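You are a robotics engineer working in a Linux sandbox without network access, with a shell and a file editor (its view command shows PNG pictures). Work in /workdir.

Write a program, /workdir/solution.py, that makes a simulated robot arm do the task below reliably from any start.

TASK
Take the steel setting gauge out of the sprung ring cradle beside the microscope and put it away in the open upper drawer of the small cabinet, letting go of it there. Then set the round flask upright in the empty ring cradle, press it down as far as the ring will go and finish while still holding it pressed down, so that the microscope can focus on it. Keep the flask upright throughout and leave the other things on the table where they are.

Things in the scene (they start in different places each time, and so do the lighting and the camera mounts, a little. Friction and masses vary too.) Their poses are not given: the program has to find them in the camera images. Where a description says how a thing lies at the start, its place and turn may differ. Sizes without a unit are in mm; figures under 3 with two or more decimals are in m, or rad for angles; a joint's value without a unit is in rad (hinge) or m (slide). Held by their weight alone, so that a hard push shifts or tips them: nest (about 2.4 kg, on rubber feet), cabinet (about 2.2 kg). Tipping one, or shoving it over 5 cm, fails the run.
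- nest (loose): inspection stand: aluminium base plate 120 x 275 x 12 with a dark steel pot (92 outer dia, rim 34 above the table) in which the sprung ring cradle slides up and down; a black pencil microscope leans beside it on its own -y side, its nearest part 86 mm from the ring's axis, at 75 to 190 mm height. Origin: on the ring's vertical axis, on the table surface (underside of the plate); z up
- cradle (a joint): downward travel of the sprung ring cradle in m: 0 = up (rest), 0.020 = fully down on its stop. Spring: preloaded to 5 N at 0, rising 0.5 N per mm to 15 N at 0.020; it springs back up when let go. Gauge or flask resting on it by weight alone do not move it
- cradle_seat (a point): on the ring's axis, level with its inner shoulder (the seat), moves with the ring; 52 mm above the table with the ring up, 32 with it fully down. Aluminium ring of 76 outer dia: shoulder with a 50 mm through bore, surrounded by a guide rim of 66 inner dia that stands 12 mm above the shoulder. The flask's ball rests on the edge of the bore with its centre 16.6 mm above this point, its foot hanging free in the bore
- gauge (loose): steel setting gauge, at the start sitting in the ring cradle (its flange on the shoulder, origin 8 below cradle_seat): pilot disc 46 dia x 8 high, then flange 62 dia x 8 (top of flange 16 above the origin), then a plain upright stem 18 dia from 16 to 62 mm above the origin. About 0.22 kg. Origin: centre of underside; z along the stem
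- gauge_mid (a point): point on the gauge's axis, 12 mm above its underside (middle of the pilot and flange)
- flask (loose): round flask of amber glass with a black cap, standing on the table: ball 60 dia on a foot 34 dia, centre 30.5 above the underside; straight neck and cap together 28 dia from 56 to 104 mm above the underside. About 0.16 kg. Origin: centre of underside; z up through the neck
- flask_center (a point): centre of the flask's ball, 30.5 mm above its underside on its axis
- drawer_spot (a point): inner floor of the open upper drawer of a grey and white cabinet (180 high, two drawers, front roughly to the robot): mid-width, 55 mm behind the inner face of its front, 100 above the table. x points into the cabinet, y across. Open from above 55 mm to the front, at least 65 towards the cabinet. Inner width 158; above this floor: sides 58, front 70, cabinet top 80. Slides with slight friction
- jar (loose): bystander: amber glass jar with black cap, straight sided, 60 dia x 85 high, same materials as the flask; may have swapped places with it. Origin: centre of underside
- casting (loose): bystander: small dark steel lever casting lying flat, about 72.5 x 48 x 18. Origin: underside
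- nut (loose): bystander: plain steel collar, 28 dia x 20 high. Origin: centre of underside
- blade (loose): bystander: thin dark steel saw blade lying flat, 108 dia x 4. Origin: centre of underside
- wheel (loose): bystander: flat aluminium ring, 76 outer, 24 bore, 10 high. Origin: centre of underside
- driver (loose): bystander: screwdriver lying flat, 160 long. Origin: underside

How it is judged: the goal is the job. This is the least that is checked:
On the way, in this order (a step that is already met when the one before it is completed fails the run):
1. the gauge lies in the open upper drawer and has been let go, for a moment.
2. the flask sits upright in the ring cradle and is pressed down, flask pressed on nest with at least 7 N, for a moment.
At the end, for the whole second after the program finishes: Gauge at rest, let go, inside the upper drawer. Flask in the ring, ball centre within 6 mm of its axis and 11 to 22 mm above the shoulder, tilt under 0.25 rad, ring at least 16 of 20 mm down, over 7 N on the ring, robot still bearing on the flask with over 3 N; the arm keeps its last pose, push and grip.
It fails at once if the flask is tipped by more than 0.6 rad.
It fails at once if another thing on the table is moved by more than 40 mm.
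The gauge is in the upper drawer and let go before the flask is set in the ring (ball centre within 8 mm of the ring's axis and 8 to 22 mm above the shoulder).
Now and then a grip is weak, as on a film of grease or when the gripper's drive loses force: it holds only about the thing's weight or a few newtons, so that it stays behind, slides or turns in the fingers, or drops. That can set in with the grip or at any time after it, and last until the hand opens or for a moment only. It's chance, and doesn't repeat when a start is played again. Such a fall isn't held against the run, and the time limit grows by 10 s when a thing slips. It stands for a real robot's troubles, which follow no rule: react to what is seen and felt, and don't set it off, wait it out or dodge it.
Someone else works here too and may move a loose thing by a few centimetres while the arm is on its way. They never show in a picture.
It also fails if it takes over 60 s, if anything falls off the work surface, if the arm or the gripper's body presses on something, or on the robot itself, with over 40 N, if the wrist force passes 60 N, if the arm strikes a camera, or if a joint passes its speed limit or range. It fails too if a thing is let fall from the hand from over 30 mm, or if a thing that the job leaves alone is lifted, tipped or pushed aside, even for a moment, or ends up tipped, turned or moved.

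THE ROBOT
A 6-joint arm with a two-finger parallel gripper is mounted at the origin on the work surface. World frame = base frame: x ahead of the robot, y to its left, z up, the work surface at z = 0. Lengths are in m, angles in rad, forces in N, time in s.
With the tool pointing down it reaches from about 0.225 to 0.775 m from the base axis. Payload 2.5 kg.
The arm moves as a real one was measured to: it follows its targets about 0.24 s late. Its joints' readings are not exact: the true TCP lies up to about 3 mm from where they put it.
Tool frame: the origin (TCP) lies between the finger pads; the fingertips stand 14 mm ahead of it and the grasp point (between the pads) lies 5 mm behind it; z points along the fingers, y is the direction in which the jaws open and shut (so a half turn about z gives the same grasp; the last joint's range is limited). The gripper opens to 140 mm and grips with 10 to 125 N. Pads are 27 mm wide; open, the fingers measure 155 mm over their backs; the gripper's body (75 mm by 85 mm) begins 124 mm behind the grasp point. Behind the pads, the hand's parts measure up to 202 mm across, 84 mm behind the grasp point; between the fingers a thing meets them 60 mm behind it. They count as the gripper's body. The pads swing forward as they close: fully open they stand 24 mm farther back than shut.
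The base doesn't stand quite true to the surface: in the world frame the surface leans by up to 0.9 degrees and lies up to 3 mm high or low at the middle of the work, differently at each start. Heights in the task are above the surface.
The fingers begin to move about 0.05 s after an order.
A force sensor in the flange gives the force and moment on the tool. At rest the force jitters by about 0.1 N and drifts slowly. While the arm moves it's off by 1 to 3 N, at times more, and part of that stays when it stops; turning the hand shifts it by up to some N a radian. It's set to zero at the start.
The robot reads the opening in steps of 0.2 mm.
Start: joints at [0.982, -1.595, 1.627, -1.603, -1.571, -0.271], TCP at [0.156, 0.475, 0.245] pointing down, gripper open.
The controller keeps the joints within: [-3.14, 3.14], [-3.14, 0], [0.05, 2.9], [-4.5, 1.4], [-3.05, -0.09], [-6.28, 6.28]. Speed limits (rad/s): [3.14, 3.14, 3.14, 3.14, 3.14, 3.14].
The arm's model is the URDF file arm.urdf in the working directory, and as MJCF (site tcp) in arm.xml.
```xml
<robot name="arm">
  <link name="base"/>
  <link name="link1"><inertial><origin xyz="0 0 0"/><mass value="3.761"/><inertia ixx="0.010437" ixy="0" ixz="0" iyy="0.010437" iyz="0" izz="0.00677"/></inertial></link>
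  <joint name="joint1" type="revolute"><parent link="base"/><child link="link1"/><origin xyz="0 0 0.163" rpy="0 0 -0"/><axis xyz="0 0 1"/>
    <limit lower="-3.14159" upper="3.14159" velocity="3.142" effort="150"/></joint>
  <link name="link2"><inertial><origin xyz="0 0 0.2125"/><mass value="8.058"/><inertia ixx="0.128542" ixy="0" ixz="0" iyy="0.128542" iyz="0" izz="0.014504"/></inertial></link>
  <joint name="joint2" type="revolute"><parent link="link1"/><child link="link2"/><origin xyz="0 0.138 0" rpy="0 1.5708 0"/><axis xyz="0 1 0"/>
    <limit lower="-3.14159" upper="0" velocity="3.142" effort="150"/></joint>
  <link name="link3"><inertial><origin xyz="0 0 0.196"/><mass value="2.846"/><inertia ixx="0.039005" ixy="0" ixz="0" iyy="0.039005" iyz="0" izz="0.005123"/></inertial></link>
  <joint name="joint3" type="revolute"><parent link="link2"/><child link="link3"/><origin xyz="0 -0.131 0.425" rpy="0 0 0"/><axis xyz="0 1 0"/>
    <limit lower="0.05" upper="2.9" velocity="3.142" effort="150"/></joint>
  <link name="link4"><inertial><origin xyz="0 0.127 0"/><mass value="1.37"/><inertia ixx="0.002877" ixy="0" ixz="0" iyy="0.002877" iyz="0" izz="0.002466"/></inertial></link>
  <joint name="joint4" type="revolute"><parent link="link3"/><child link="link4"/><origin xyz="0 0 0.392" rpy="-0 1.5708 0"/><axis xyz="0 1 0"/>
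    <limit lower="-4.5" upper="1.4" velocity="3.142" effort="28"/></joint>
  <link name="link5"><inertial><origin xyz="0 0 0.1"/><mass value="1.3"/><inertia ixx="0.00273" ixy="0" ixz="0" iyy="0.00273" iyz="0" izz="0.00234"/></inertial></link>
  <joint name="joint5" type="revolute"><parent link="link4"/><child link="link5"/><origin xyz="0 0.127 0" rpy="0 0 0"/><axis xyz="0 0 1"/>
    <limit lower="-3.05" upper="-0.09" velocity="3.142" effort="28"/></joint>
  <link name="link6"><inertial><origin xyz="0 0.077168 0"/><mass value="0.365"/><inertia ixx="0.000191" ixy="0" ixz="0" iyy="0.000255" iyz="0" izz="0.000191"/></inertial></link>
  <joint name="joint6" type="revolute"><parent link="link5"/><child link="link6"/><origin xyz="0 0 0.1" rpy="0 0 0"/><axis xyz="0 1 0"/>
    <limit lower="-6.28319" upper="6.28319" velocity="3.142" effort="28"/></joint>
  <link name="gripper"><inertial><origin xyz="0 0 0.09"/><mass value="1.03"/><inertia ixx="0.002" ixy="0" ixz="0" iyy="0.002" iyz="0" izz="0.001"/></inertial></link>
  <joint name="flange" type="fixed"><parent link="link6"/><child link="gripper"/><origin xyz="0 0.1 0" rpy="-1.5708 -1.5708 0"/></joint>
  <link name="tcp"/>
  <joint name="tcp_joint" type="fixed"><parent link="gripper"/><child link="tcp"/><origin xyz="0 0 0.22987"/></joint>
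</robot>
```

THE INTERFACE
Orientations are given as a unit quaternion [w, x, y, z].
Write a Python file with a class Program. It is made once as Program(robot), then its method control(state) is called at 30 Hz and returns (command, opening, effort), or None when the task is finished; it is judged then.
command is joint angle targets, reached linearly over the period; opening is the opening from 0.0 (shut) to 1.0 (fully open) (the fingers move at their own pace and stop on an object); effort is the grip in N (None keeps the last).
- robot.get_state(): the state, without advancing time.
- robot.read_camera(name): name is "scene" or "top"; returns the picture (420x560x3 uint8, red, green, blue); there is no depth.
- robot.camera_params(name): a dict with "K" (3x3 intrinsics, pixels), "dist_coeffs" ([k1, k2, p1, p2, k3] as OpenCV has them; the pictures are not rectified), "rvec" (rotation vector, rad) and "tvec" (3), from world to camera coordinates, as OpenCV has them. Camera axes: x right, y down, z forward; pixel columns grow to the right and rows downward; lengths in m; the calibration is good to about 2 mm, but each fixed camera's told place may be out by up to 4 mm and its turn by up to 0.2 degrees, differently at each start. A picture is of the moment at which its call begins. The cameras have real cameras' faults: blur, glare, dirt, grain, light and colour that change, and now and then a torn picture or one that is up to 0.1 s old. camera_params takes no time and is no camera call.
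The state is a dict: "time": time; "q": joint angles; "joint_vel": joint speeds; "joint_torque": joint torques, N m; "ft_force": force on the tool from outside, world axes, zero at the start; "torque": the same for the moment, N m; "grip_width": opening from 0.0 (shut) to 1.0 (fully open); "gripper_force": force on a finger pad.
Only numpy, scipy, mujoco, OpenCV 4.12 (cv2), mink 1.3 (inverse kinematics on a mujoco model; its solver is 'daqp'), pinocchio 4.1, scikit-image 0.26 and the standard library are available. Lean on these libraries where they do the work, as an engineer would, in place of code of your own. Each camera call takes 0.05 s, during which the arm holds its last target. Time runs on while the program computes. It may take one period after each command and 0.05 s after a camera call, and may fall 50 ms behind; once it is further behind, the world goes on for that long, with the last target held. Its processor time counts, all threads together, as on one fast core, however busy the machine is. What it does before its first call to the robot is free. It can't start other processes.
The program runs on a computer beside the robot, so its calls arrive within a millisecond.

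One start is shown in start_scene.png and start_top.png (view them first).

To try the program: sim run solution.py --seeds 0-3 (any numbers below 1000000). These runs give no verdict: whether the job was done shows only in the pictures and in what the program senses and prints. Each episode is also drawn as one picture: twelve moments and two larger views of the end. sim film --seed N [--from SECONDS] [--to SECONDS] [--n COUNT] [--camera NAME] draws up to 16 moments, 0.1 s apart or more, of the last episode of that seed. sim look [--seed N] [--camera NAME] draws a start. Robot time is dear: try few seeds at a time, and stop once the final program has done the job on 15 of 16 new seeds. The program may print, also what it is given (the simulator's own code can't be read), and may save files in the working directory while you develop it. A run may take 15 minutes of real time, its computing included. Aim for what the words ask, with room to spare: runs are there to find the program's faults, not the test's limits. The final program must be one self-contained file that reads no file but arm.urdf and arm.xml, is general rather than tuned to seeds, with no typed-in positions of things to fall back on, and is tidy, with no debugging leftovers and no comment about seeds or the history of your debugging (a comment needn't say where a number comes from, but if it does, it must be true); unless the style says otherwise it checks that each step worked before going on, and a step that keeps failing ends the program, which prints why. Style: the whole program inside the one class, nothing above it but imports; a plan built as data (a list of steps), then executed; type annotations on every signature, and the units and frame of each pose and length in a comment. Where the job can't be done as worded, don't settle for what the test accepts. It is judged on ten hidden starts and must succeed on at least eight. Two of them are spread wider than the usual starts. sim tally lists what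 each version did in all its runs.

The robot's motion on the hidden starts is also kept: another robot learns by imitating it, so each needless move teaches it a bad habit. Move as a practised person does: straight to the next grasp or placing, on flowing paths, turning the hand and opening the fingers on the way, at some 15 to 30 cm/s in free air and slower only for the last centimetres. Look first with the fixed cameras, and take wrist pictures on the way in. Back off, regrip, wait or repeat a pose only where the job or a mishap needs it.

```bash
cd /workdir; ls -la; cat arm.xml; sim --help; nproc
```

View /workdir/start_scene.png

View /workdir/start_top.png

```text
total 584
drwxr-xr-x  3 agent agent   4096 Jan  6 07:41 .
drwxr-xr-x 23 root  root    4096 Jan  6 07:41 ..
-rw-r--r--  1 agent agent   2854 Jan  1  1970 arm.urdf
-rw-r--r--  1 agent agent   1910 Jan  1  1970 arm.xml
drwxr-xr-x  2 agent agent   4096 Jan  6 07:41 pics
-rw-r--r--  1 agent agent 297178 Jan  1  1970 start_scene.png
-rw-r--r--  1 agent agent 275323 Jan  1  1970 start_top.png
<mujoco model="arm">
  <compiler angle="radian" eulerseq="XYZ"/>
  <worldbody>
    <body name="link1" pos="0 0 0.163" euler="0 0 -0">
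      <joint name="joint1" axis="0 0 1" range="-3.14159 3.14159" armature="2.92"/>
      <inertial pos="0 0 0" mass="3.761" fullinertia="0.010437 0.010437 0.00677 0 0 0"/>
      <body name="link2" pos="0 0.138 0" euler="0 1.5708 0">
        <joint name="joint2" axis="0 1 0" range="-3.14159 0" armature="2.93"/>
        <inertial pos="0 0 0.2125" mass="8.058" fullinertia="0.128542 0.128542 0.014504 0 0 0"/>
        <body name="link3" pos="0 -0.131 0.425" euler="0 0 0">
          <joint name="joint3" axis="0 1 0" range="0.05 2.9" armature="2.59"/>
          <inertial pos="0 0 0.196" mass="2.846" fullinertia="0.039005 0.039005 0.005123 0 0 0"/>
          <body name="link4" pos="0 0 0.392" euler="-0 1.5708 0">
            <joint name="joint4" axis="0 1 0" range="-4.5 1.4" armature="0.304"/>
            <inertial pos="0 0.127 0" mass="1.37" fullinertia="0.002877 0.002877 0.002466 0 0 0"/>
            <body name="link5" pos="0 0.127 0" euler="0 0 0">
              <joint name="joint5" axis="0 0 1" range="-3.05 -0.09" armature="0.299"/>
              <inertial pos="0 0 0.1" mass="1.3" fullinertia="0.00273 0.00273 0.00234 0 0 0"/>
              <body name="link6" pos="0 0 0.1" euler="0 0 0">
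                <joint name="joint6" axis="0 1 0" range="-6.28319 6.28319" armature="0.292"/>
                <inertial pos="0 0.077168 0" mass="0.365" fullinertia="0.000191 0.000255 0.000191 0 0 0"/>
                <body name="gripper" pos="0 0.1 0" euler="-1.5708 -1.5708 0">
                  <inertial pos="0 0 0.090" mass="1.03" diaginertia="0.002 0.002 0.001"/>
                  <site name="tcp" pos="0 0 0.22987"/>
                </body>
              </body>
            </body>
          </body>
        </body>
      </body>
    </body>
  </worldbody>
</mujoco>usage: sim [-h] {run,look,film,tally} ...

positional arguments:
  {run,look,film,tally}

options:
  -h, --help            show this help message and exit
4
```

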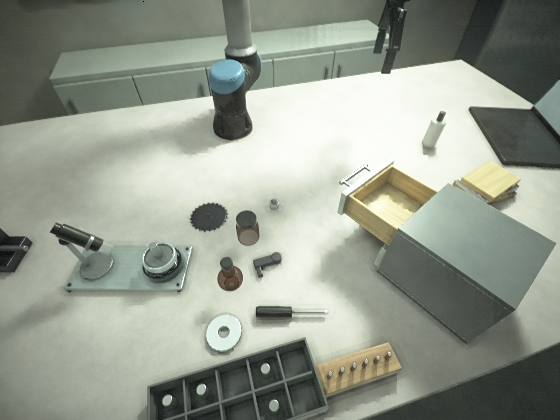

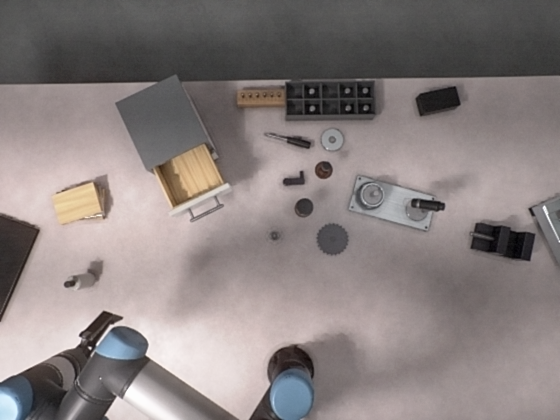

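```bash
cd /workdir; for c in run look film tally; do sim $c --help; done; ls pics; python -V; python -c "import matplotlib; print(matplotlib.__version__)"; pip list 2>/dev/null
```

```text
usage: sim run [-h] [--seeds SEEDS] [--film] program

positional arguments:
  program

options:
  -h, --help     show this help message and exit
  --seeds SEEDS
  --film
usage: sim look [-h] [--seed SEED] [--camera CAMERA]

options:
  -h, --help       show this help message and exit
  --seed SEED
  --camera CAMERA
usage: sim film [-h] [--seed SEED] [--from START] [--to STOP] [--n N]
                [--camera CAMERA]

options:
  -h, --help       show this help message and exit
  --seed SEED
  --from START
  --to STOP
  --n N
  --camera CAMERA
usage: sim tally [-h] [program]

positional arguments:
  program

options:
  -h, --help  show this help message and exit
Python 3.13.15
Traceback (most recent call last):
  File "<string>", line 1, in <module>
    import matplotlib; print(matplotlib.__version__)
    ^^^^^^^^^^^^^^^^^
ModuleNotFoundError: No module named 'matplotlib'
```

```bash
cd /workdir; mkdir -p data; cat > capture.py <<'E'
import numpy as np, pickle, glob
class Program:
    def __init__(self, robot):
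        self.r=robot
    def control(self, s):
        d={'state':s}
        for c in ('scene','top'):
            d[c+'_p']=self.r.camera_params(c)
            d[c]=[]
        for i in range(4):
            for c in ('scene','top'):
                d[c].append(self.r.read_camera(c))
        import time
        n=len(glob.glob('/workdir/data/*.pkl'))
        pickle.dump(d,open('/workdir/data/c_%d.pkl'%time.time_ns(),'wb'))
        print(s, d['scene_p'], d['top_p'])
        return None
E
time sim run capture.py --seeds 0-1; ls data pics; sim look --seed 2; ls pics
```

```text
seed 0: ran (1.7 s)
  peaks (forces smoothed over 0.04 s; joint_speed as a share of its limit): {'wrist_N': 0.02, 'joint_speed': 0.0}
  printed:
    {'time': 0.0, 'q': array([ 0.981696, -1.5945  ,  1.6272  , -1.6035  , -1.5708  , -0.271308]), 'joint_vel': array([ 0.00132363, -0.00080307, -0.00211375, -0.00147087, -0.0024051 ,
           -0.00010815]), 'joint_torque': array([-1.74720573e-03, -2.28237657e+01, -2.37015139e+01, -2.63847291e+00,
           -1.72576406e-02,  2.28566843e-03]), 'ft_force': array([0., 0., 0.]), 'torque': array([-7.50616196e-05, -1.05614097e-03,  6.38870655e-04]), 'gripper_force': 0.0, 'grip_width': 1.0004142857142855} {'K': array([[296.3975 ,   0.     , 276.90125],
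           [  0.     , 295.5925 , 203.38375],
           [  0.     ,   0.     ,   1.     ]]), 'dist_coeffs': array([ 0.057, -0.05 ,  0.   ,  0.   ,  0.   ]), 'rvec': array([ 1.99492973,  1.5728844 , -0.5486532 ]), 'tvec': array([-0.15633927, -0.33268577,  1.14766074])} {'K': array([[374.24333333,   0.        , 279.5       ],
           [  0.        , 374.24333333, 209.5       ],
           [  0.        ,   0.        ,   1.        ]]), 'dist_coeffs': array([-0.05,  0.06,  0.  ,  0.  ,  0.  ]), 'rvec': array([ 2.1591664 , -2.17267678,  0.10497232]), 'tvec': array([0.02297359, 0.53444531, 1.17386374])}
seed 1: ran (1.7 s)
  peaks (forces smoothed over 0.04 s; joint_speed as a share of its limit): {'wrist_N': 0.03, 'joint_speed': 0.0}
  printed:
    {'time': 0.0, 'q': array([ 0.981696, -1.5945  ,  1.6272  , -1.6035  , -1.5708  , -0.271296]), 'joint_vel': array([-0.00051707,  0.00055763, -0.00175435, -0.00048029,  0.0029939 ,
            0.0020409 ]), 'joint_torque': array([-3.50797813e-01, -2.22106823e+01, -2.37329477e+01, -2.66441222e+00,
           -2.06372600e-02,  5.31476728e-03]), 'ft_force': array([0., 0., 0.]), 'torque': array([0.01224127, 0.00816038, 0.00461265]), 'gripper_force': 0.0, 'grip_width': 1.0004142857142855} {'K': array([[296.3975 ,   0.     , 276.90125],
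           [  0.     , 295.5925 , 203.38375],
           [  0.     ,   0.     ,   1.     ]]), 'dist_coeffs': array([ 0.057, -0.05 ,  0.   ,  0.   ,  0.   ]), 'rvec': array([ 2.00187179,  1.48097364, -0.56798001]), 'tvec': array([-0.19426838, -0.30727188,  1.13343524])} {'K': array([[374.24333333,   0.        , 279.5       ],
           [  0.        , 374.24333333, 209.5       ],
           [  0.        ,   0.        ,   1.        ]]), 'dist_coeffs': array([-0.05,  0.06,  0.  ,  0.  ,  0.  ]), 'rvec': array([ 2.14837538, -2.19219499,  0.10889476]), 'tvec': array([0.04307834, 0.53267563, 1.19680579])}
2 run
data:
c_1799221500216390099.pkl
c_1799221500217997050.pkl

pics:
picture: /workdir/pics/look_1.png
look_1.png

real	0m5.022s
user	0m0.029s
sys	0m0.004s
```

```bash
cd /workdir; rm data/*; for s in $(seq 0 23); do sim run capture.py --seeds $s >/dev/null; mv data/c_*.pkl data/s$s.pk; done; ls data
cat > mont.py <<'E'
import pickle,cv2,numpy as np,sys
for c in ('top','scene'):
  for k in range(2):
    ims=[pickle.load(open(f'data/s{s}.pk','rb'))[c][0] for s in range(12*k,12*k+12)]
    m=np.vstack([np.hstack(ims[3*i:3*i+3]) for i in range(4)])
    cv2.imwrite(f'pics/m_{c}{k}.png',m[...,::-1])
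for s in range(6):
  d=pickle.load(open(f'data/s{s}.pk','rb'))
  for c in ('top','scene'):
    p=d[c+'_p'];R=cv2.Rodrigues(p['rvec'])[0];print(c,-R.T@p['tvec'],R[2])
E
python mont.py
```

View /workdir/pics/m_top0.png

View /workdir/pics/m_scene0.png

View /workdir/pics/m_top1.png

View /workdir/pics/m_scene1.png

```text
s0.pk
s1.pk
s10.pk
s11.pk
s12.pk
s13.pk
s14.pk
s15.pk
s16.pk
s17.pk
s18.pk
s19.pk
s2.pk
s20.pk
s21.pk
s22.pk
s23.pk
s3.pk
s4.pk
s5.pk
s6.pk
s7.pk
s8.pk
s9.pk
top [0.41142653 0.01303659 1.22256857] [ 0.10250769  0.00549603 -0.99471703]
scene [ 0.99159946 -0.08954166  0.67894018] [-0.61330475  0.15919014 -0.77363802]
top [0.41152658 0.03408427 1.24395631] [ 0.09964653 -0.00144571 -0.99502185]
scene [ 1.0012632  -0.10534357  0.63498535] [-0.64077277  0.19817147 -0.7417131 ]
top [0.4024672  0.03801358 1.24492605] [ 0.10930723 -0.01476968 -0.99389828]
scene [ 1.0096099  -0.08624239  0.6646254 ] [-0.62358359  0.13647576 -0.76975183]
top [0.40048054 0.02867499 1.24300302] [ 0.09213204  0.01548391 -0.9956264 ]
scene [ 0.99999439 -0.09809997  0.67054543] [-0.61067668  0.15477048 -0.77660807]
top [0.407736   0.02355539 1.25095175] [ 0.1062745   0.01301044 -0.99425171]
scene [ 1.01358052 -0.06776822  0.66312371] [-0.65364117  0.15367038 -0.74103889]
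top [0.40533489 0.02965779 1.23321292] [ 0.09728838 -0.0058347  -0.99523913]
scene [ 0.99697766 -0.10587828  0.66136048] [-0.61712015  0.17847719 -0.76636063]
```

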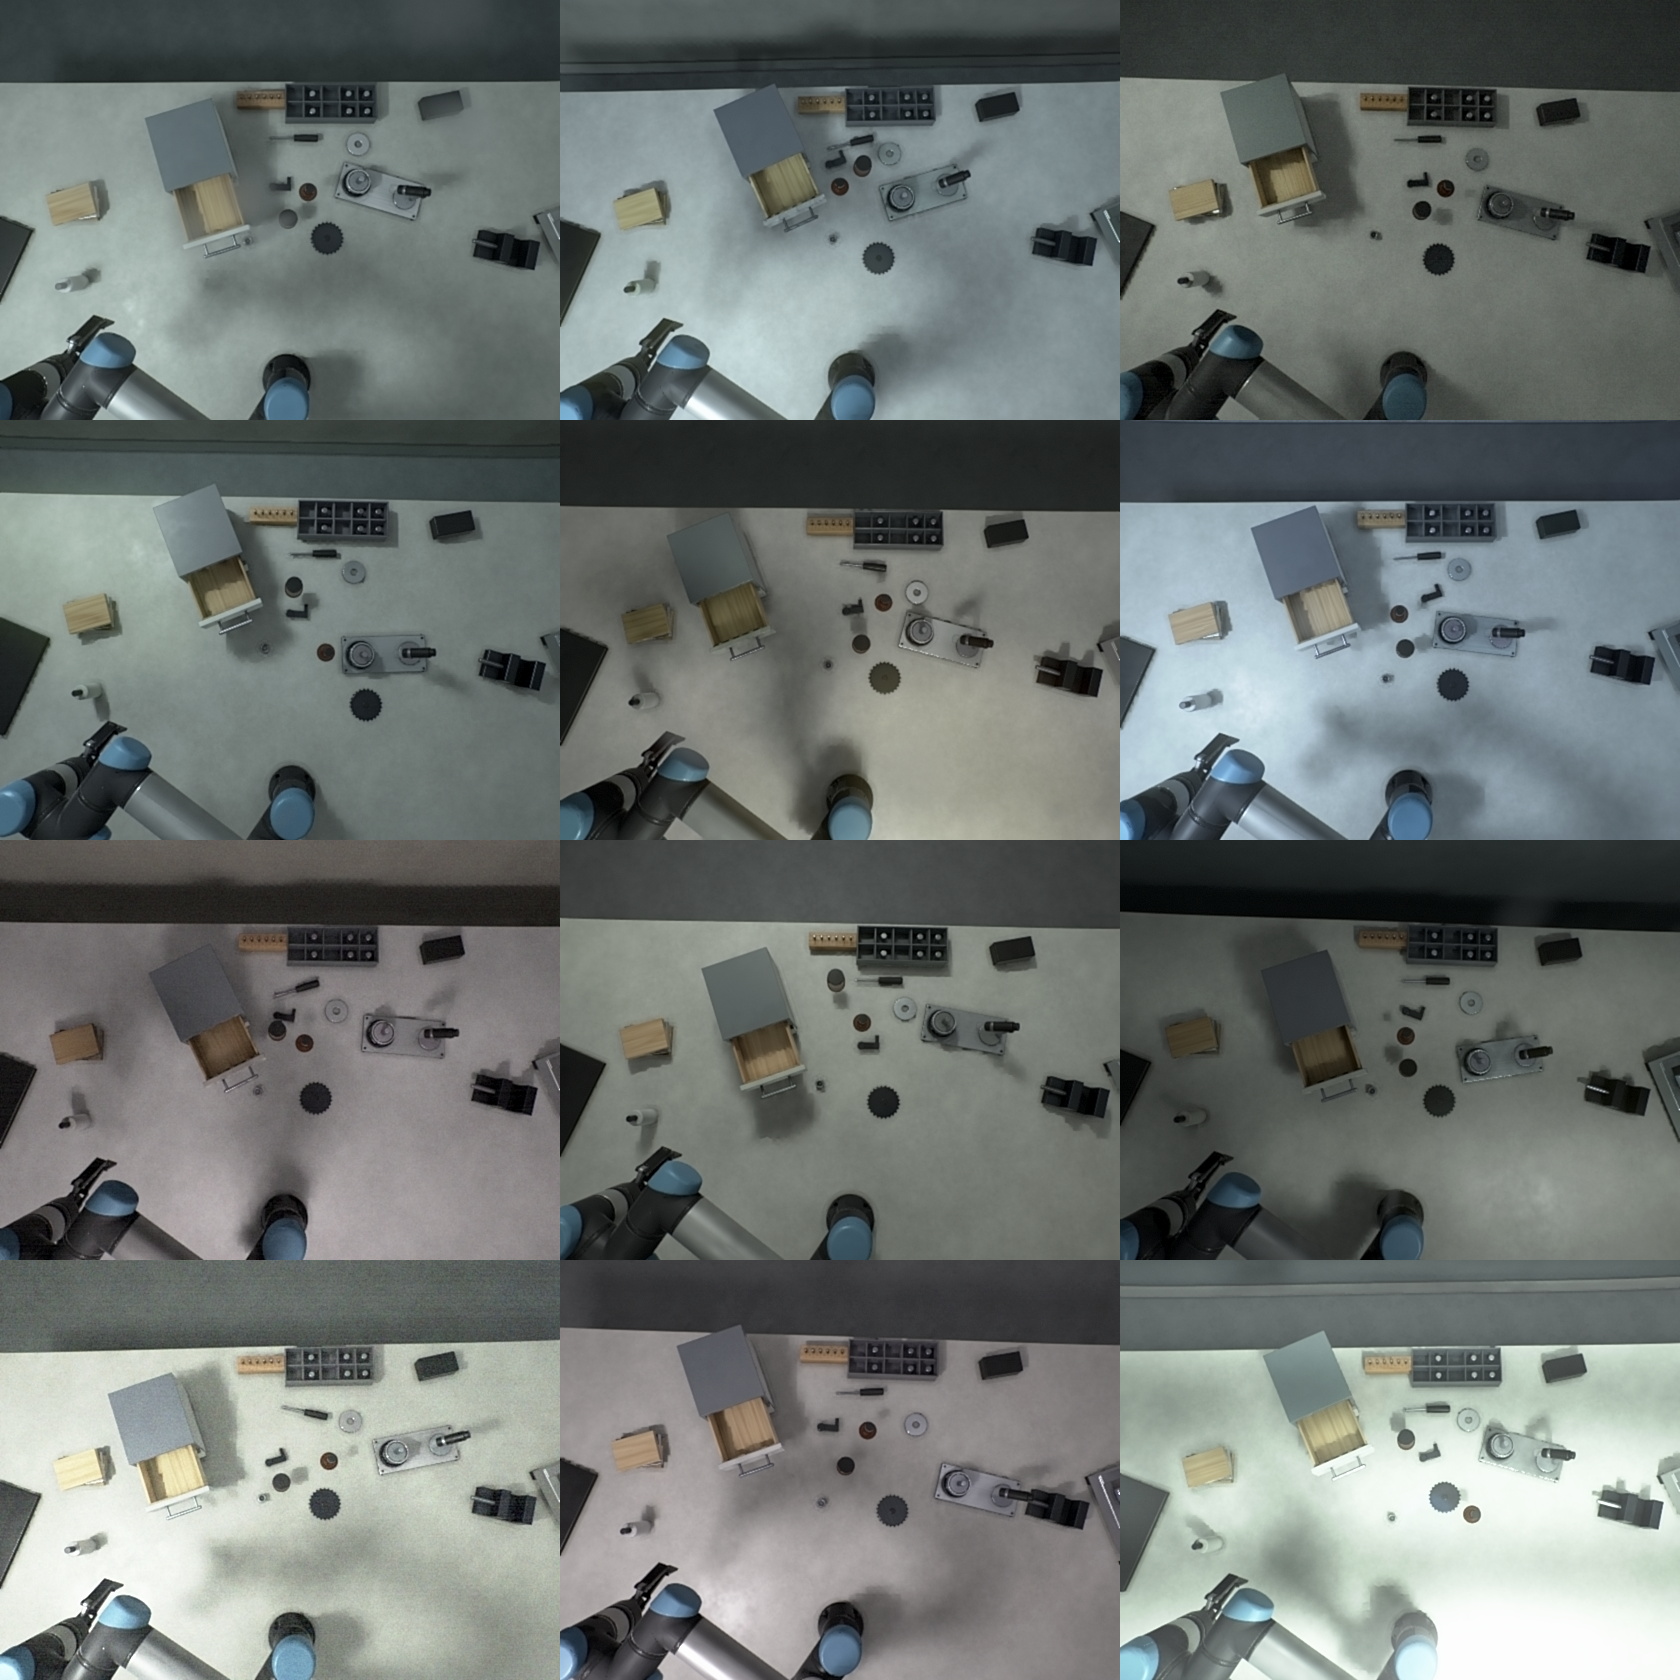

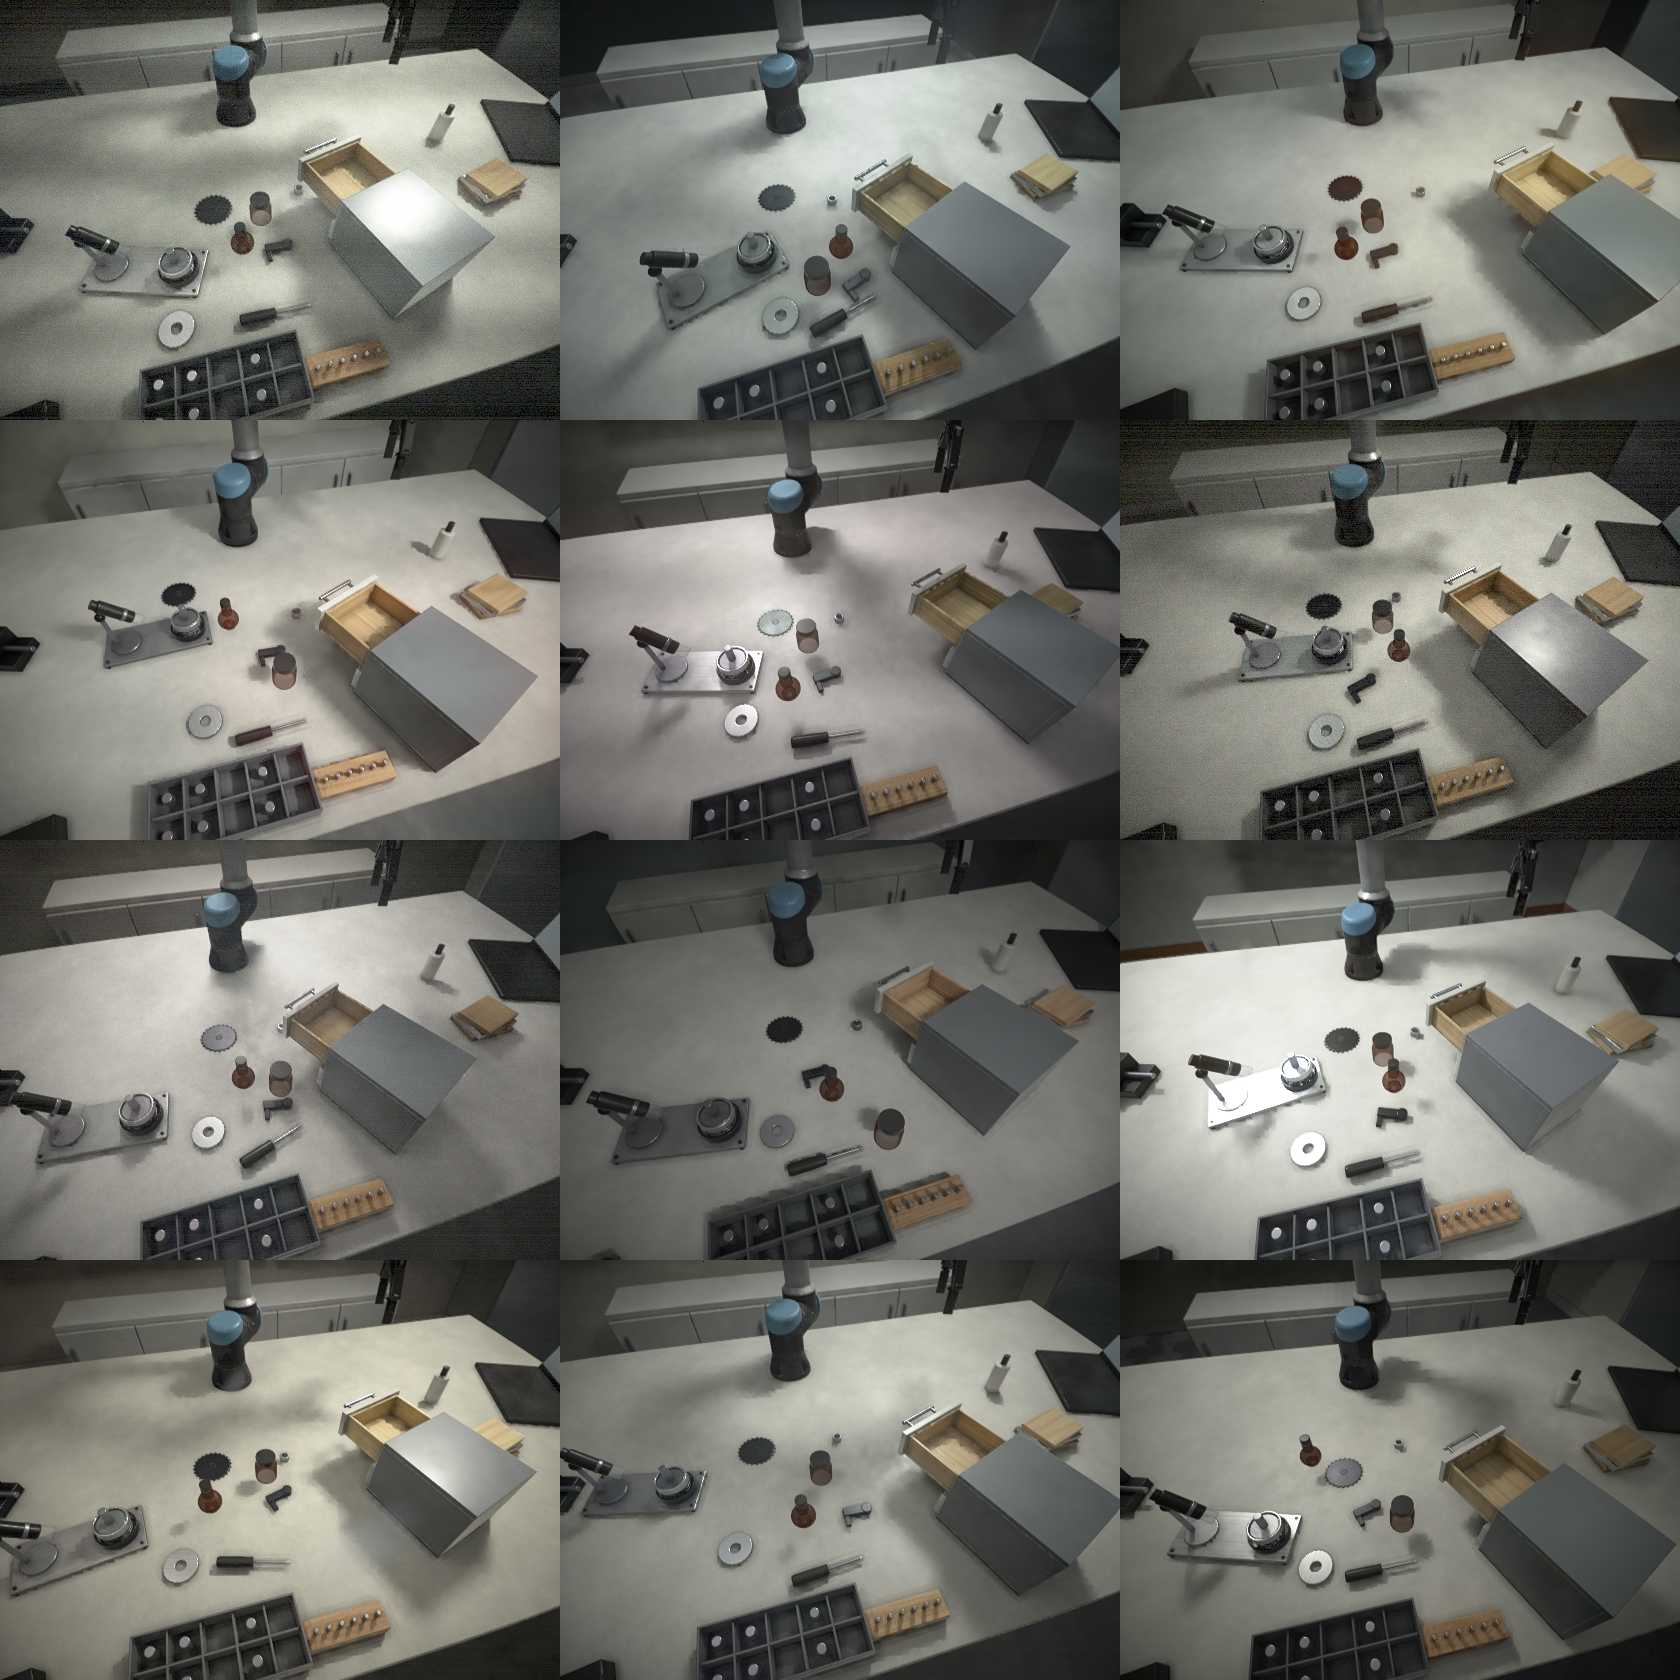

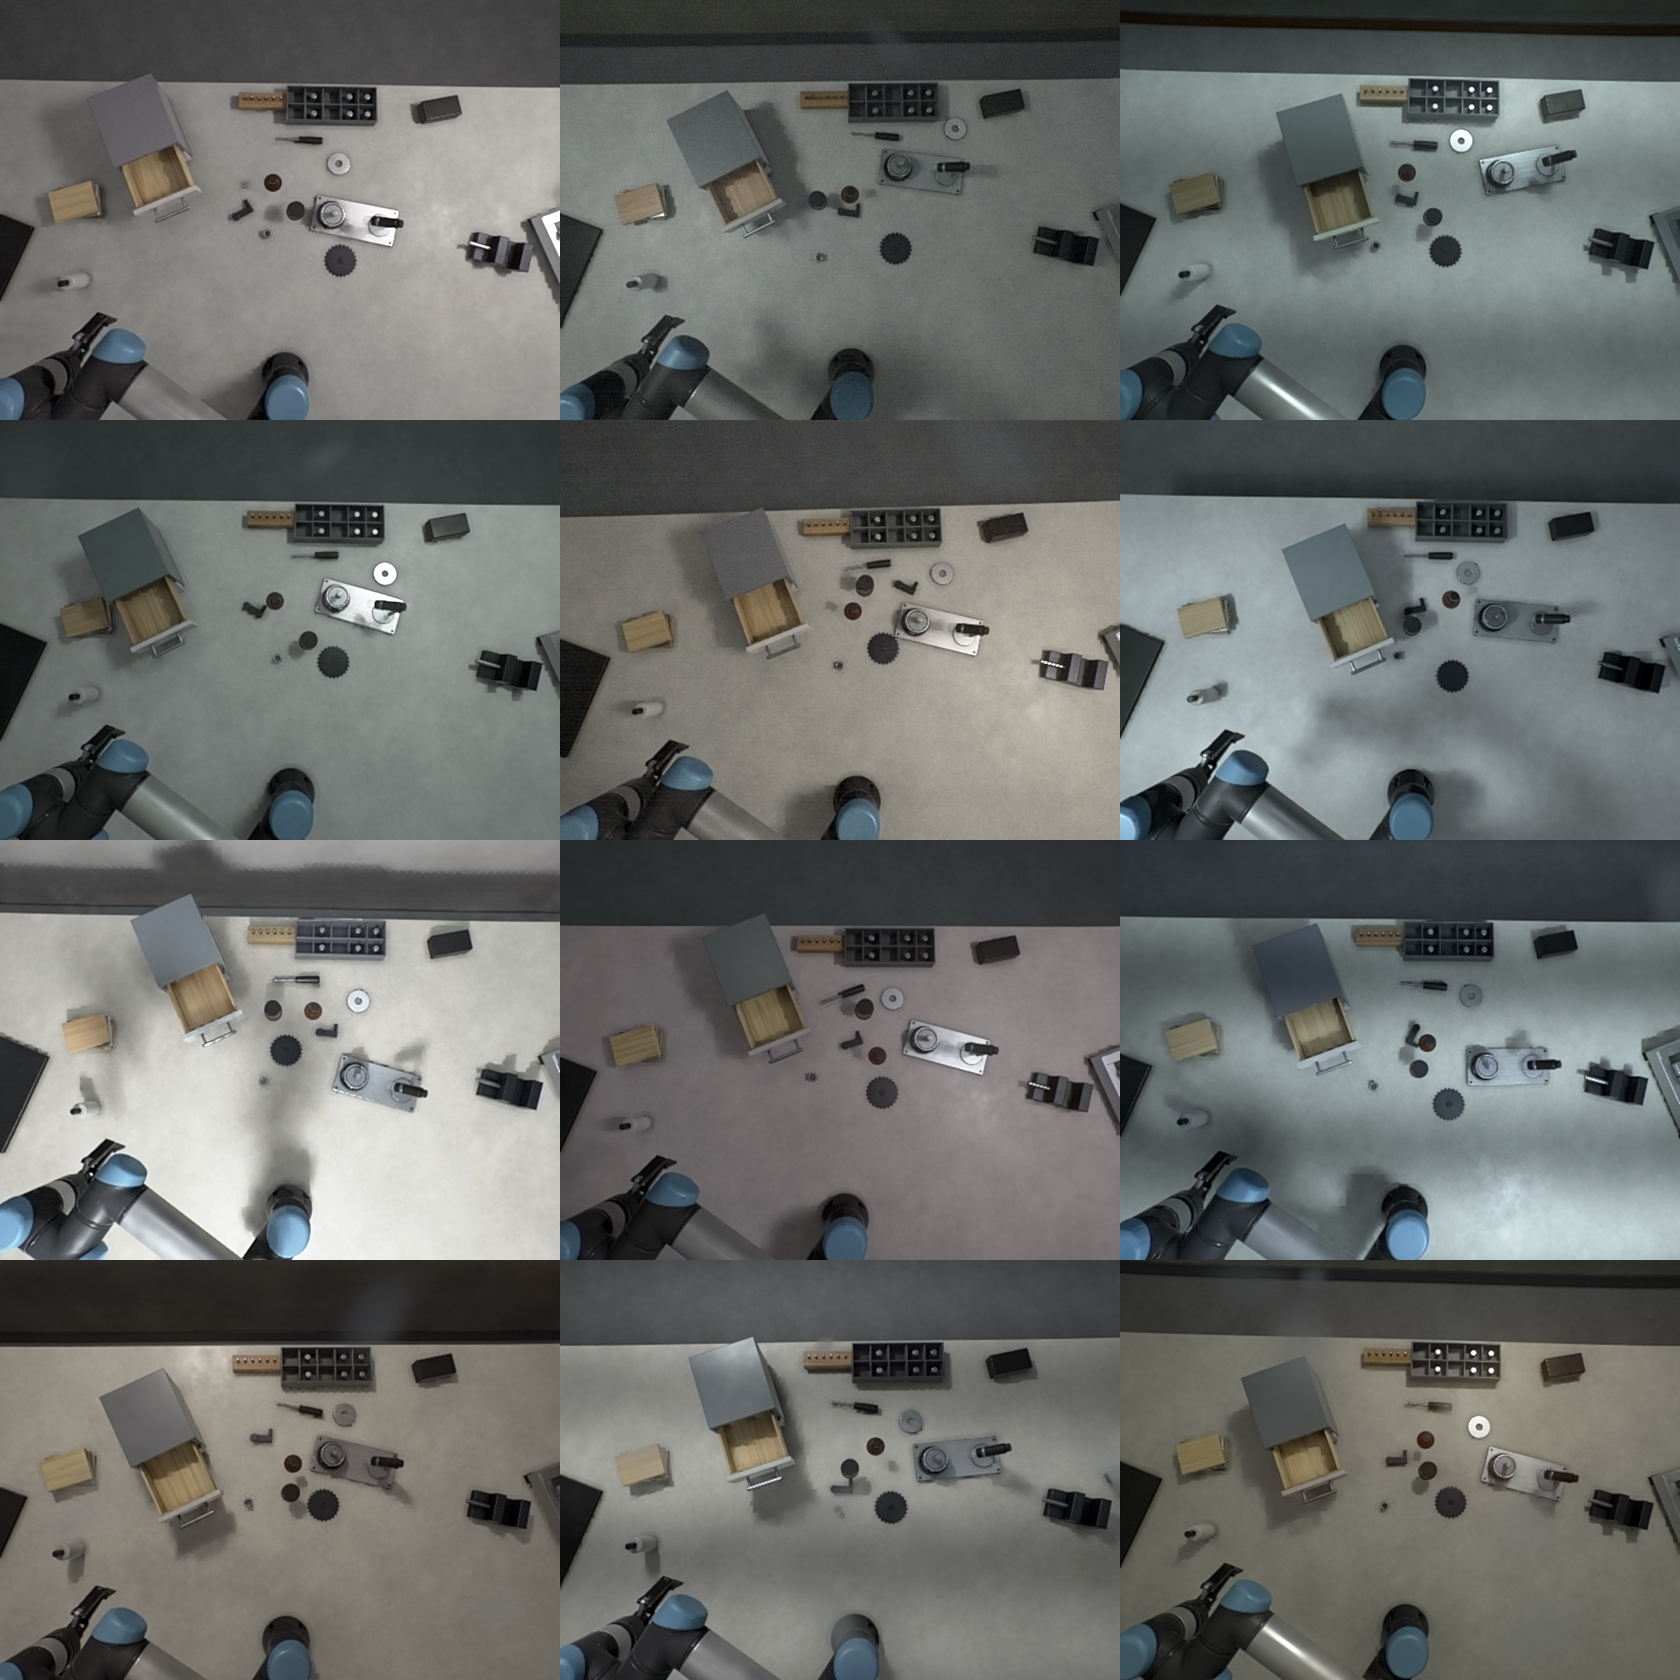

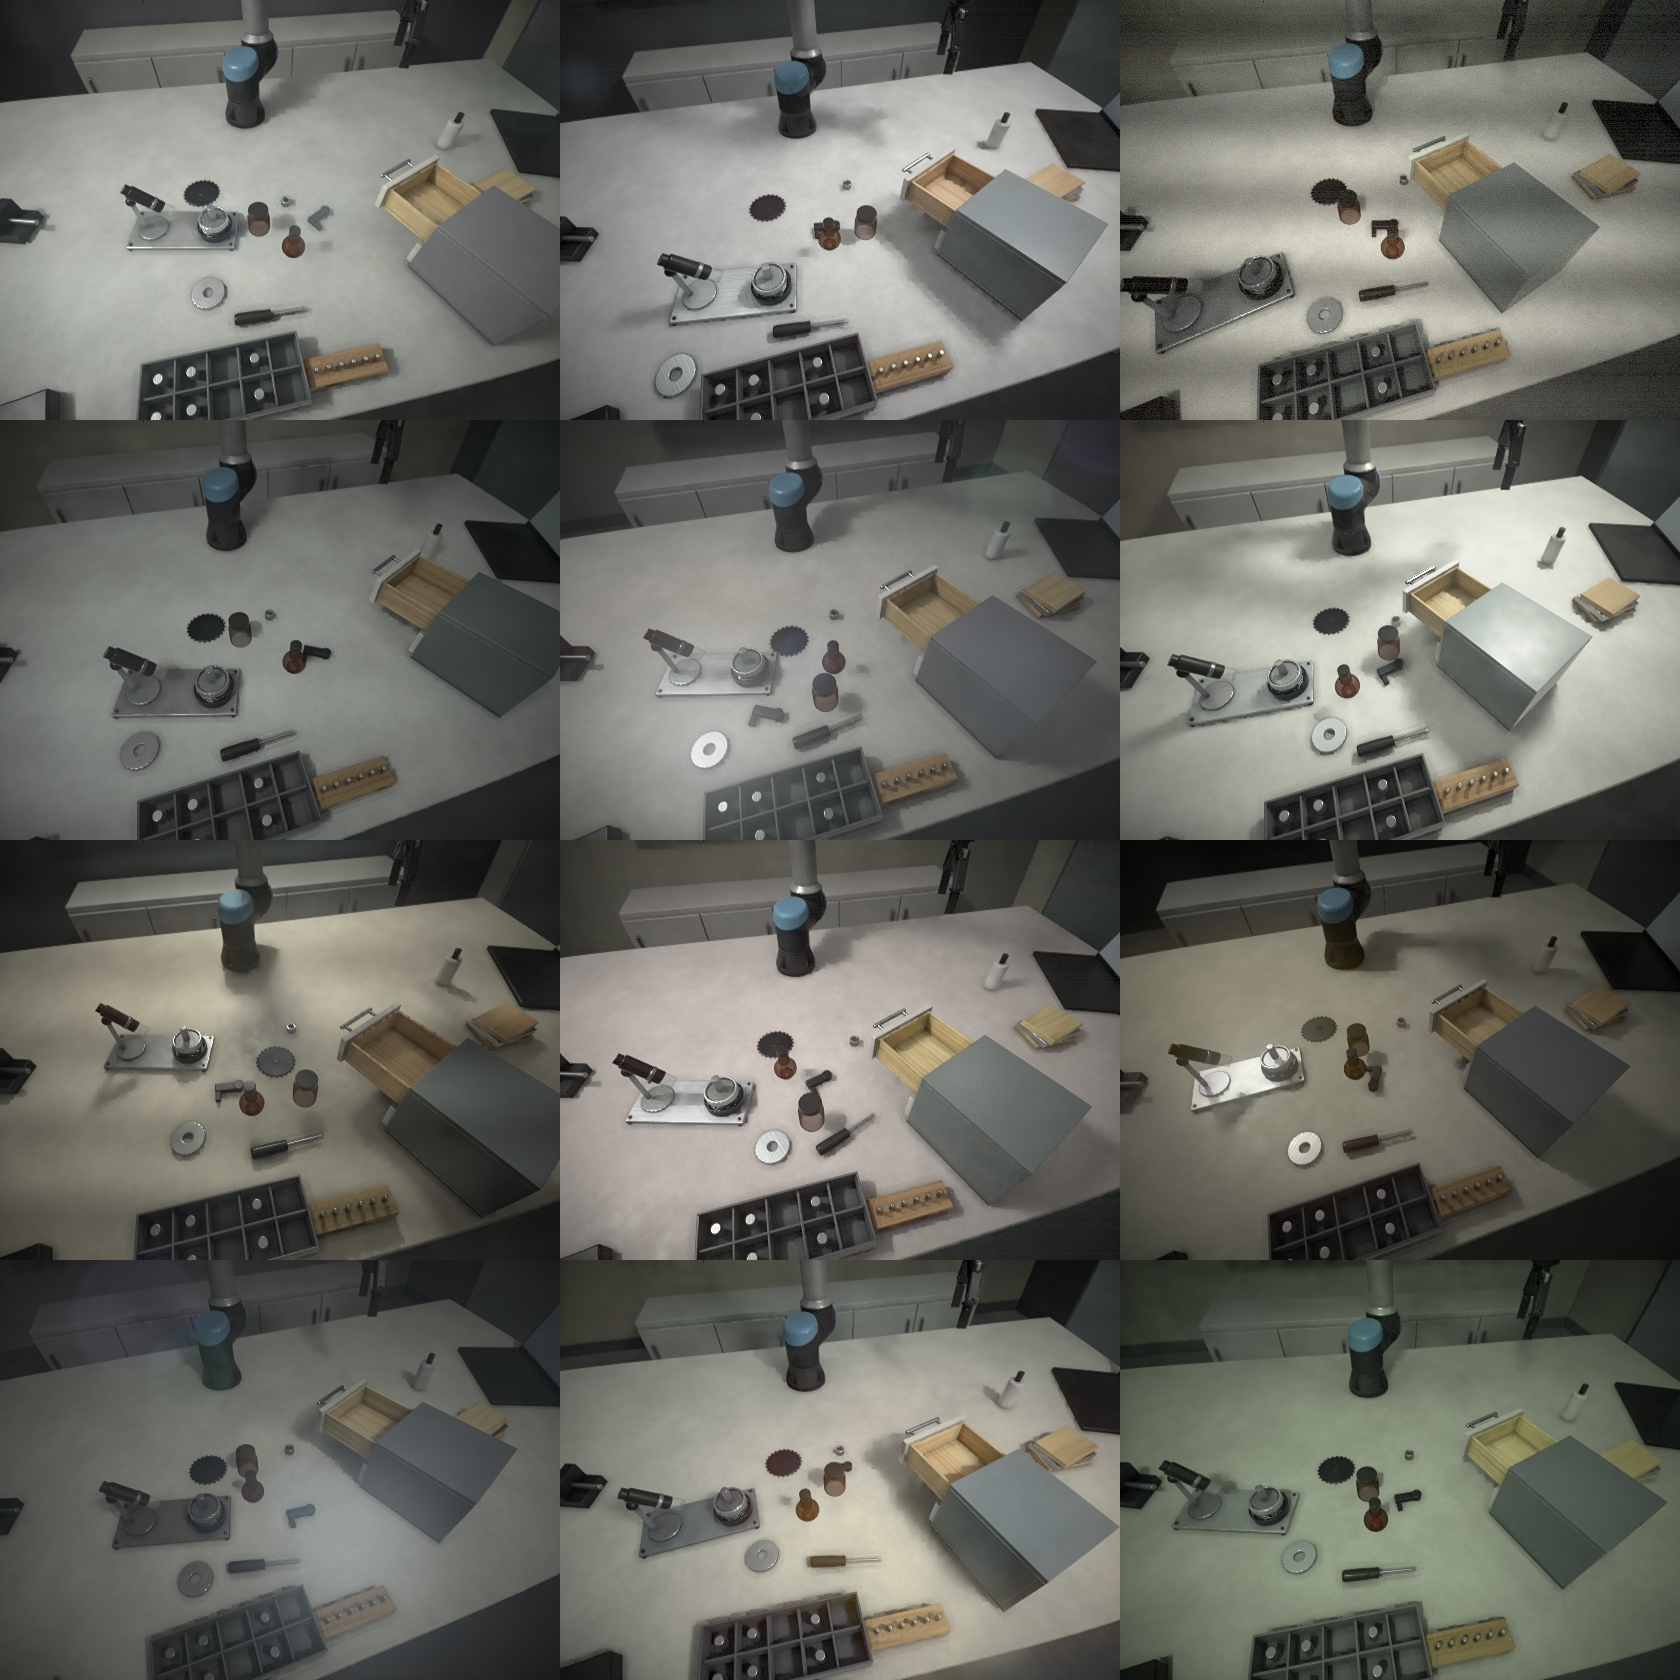

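```bash
cd /workdir; cat > util.py <<'E'
import pickle,cv2,numpy as np
def load(s): return pickle.load(open(f'data/s{s}.pk','rb'))
def proj(p,P):
    P=np.asarray(P,float);R=cv2.Rodrigues(p['rvec'])[0];c=P@R.T+p['tvec'];u=c[...,:2]/c[...,2:];r2=(u**2).sum(-1,keepdims=True);k=p['dist_coeffs']
    u=u*(1+k[0]*r2+k[1]*r2**2);K=p['K'];return u*[K[0,0],K[1,1]]+K[:2,2]
def ortho(img,p,z,x0,x1,y0,y1,res):
    X,Y=np.meshgrid(np.arange(x1,x0,-res),np.arange(y1,y0,-res),indexing='ij')
    uv=proj(p,np.stack([X,Y,X*0+z],-1)).astype(np.float32)
    return cv2.remap(img,uv[...,0],uv[...,1],cv2.INTER_CUBIC)
def mean(d,c): return np.mean(d[c],0).astype(np.uint8)
E
python -c "
from util import *
d=load(3)
a=cv2.resize(mean(d,'top')[50:310,140:460],None,fx=5,fy=5,interpolation=cv2.INTER_CUBIC)
cv2.imwrite('pics/a.png',a[...,::-1])
d=load(19)
a=cv2.resize(mean(d,'scene')[140:370,30:440],None,fx=4.5,fy=4.5,interpolation=cv2.INTER_CUBIC)
cv2.imwrite('pics/b.png',a[...,::-1])
"
```

View /workdir/pics/a.png

View /workdir/pics/b.png

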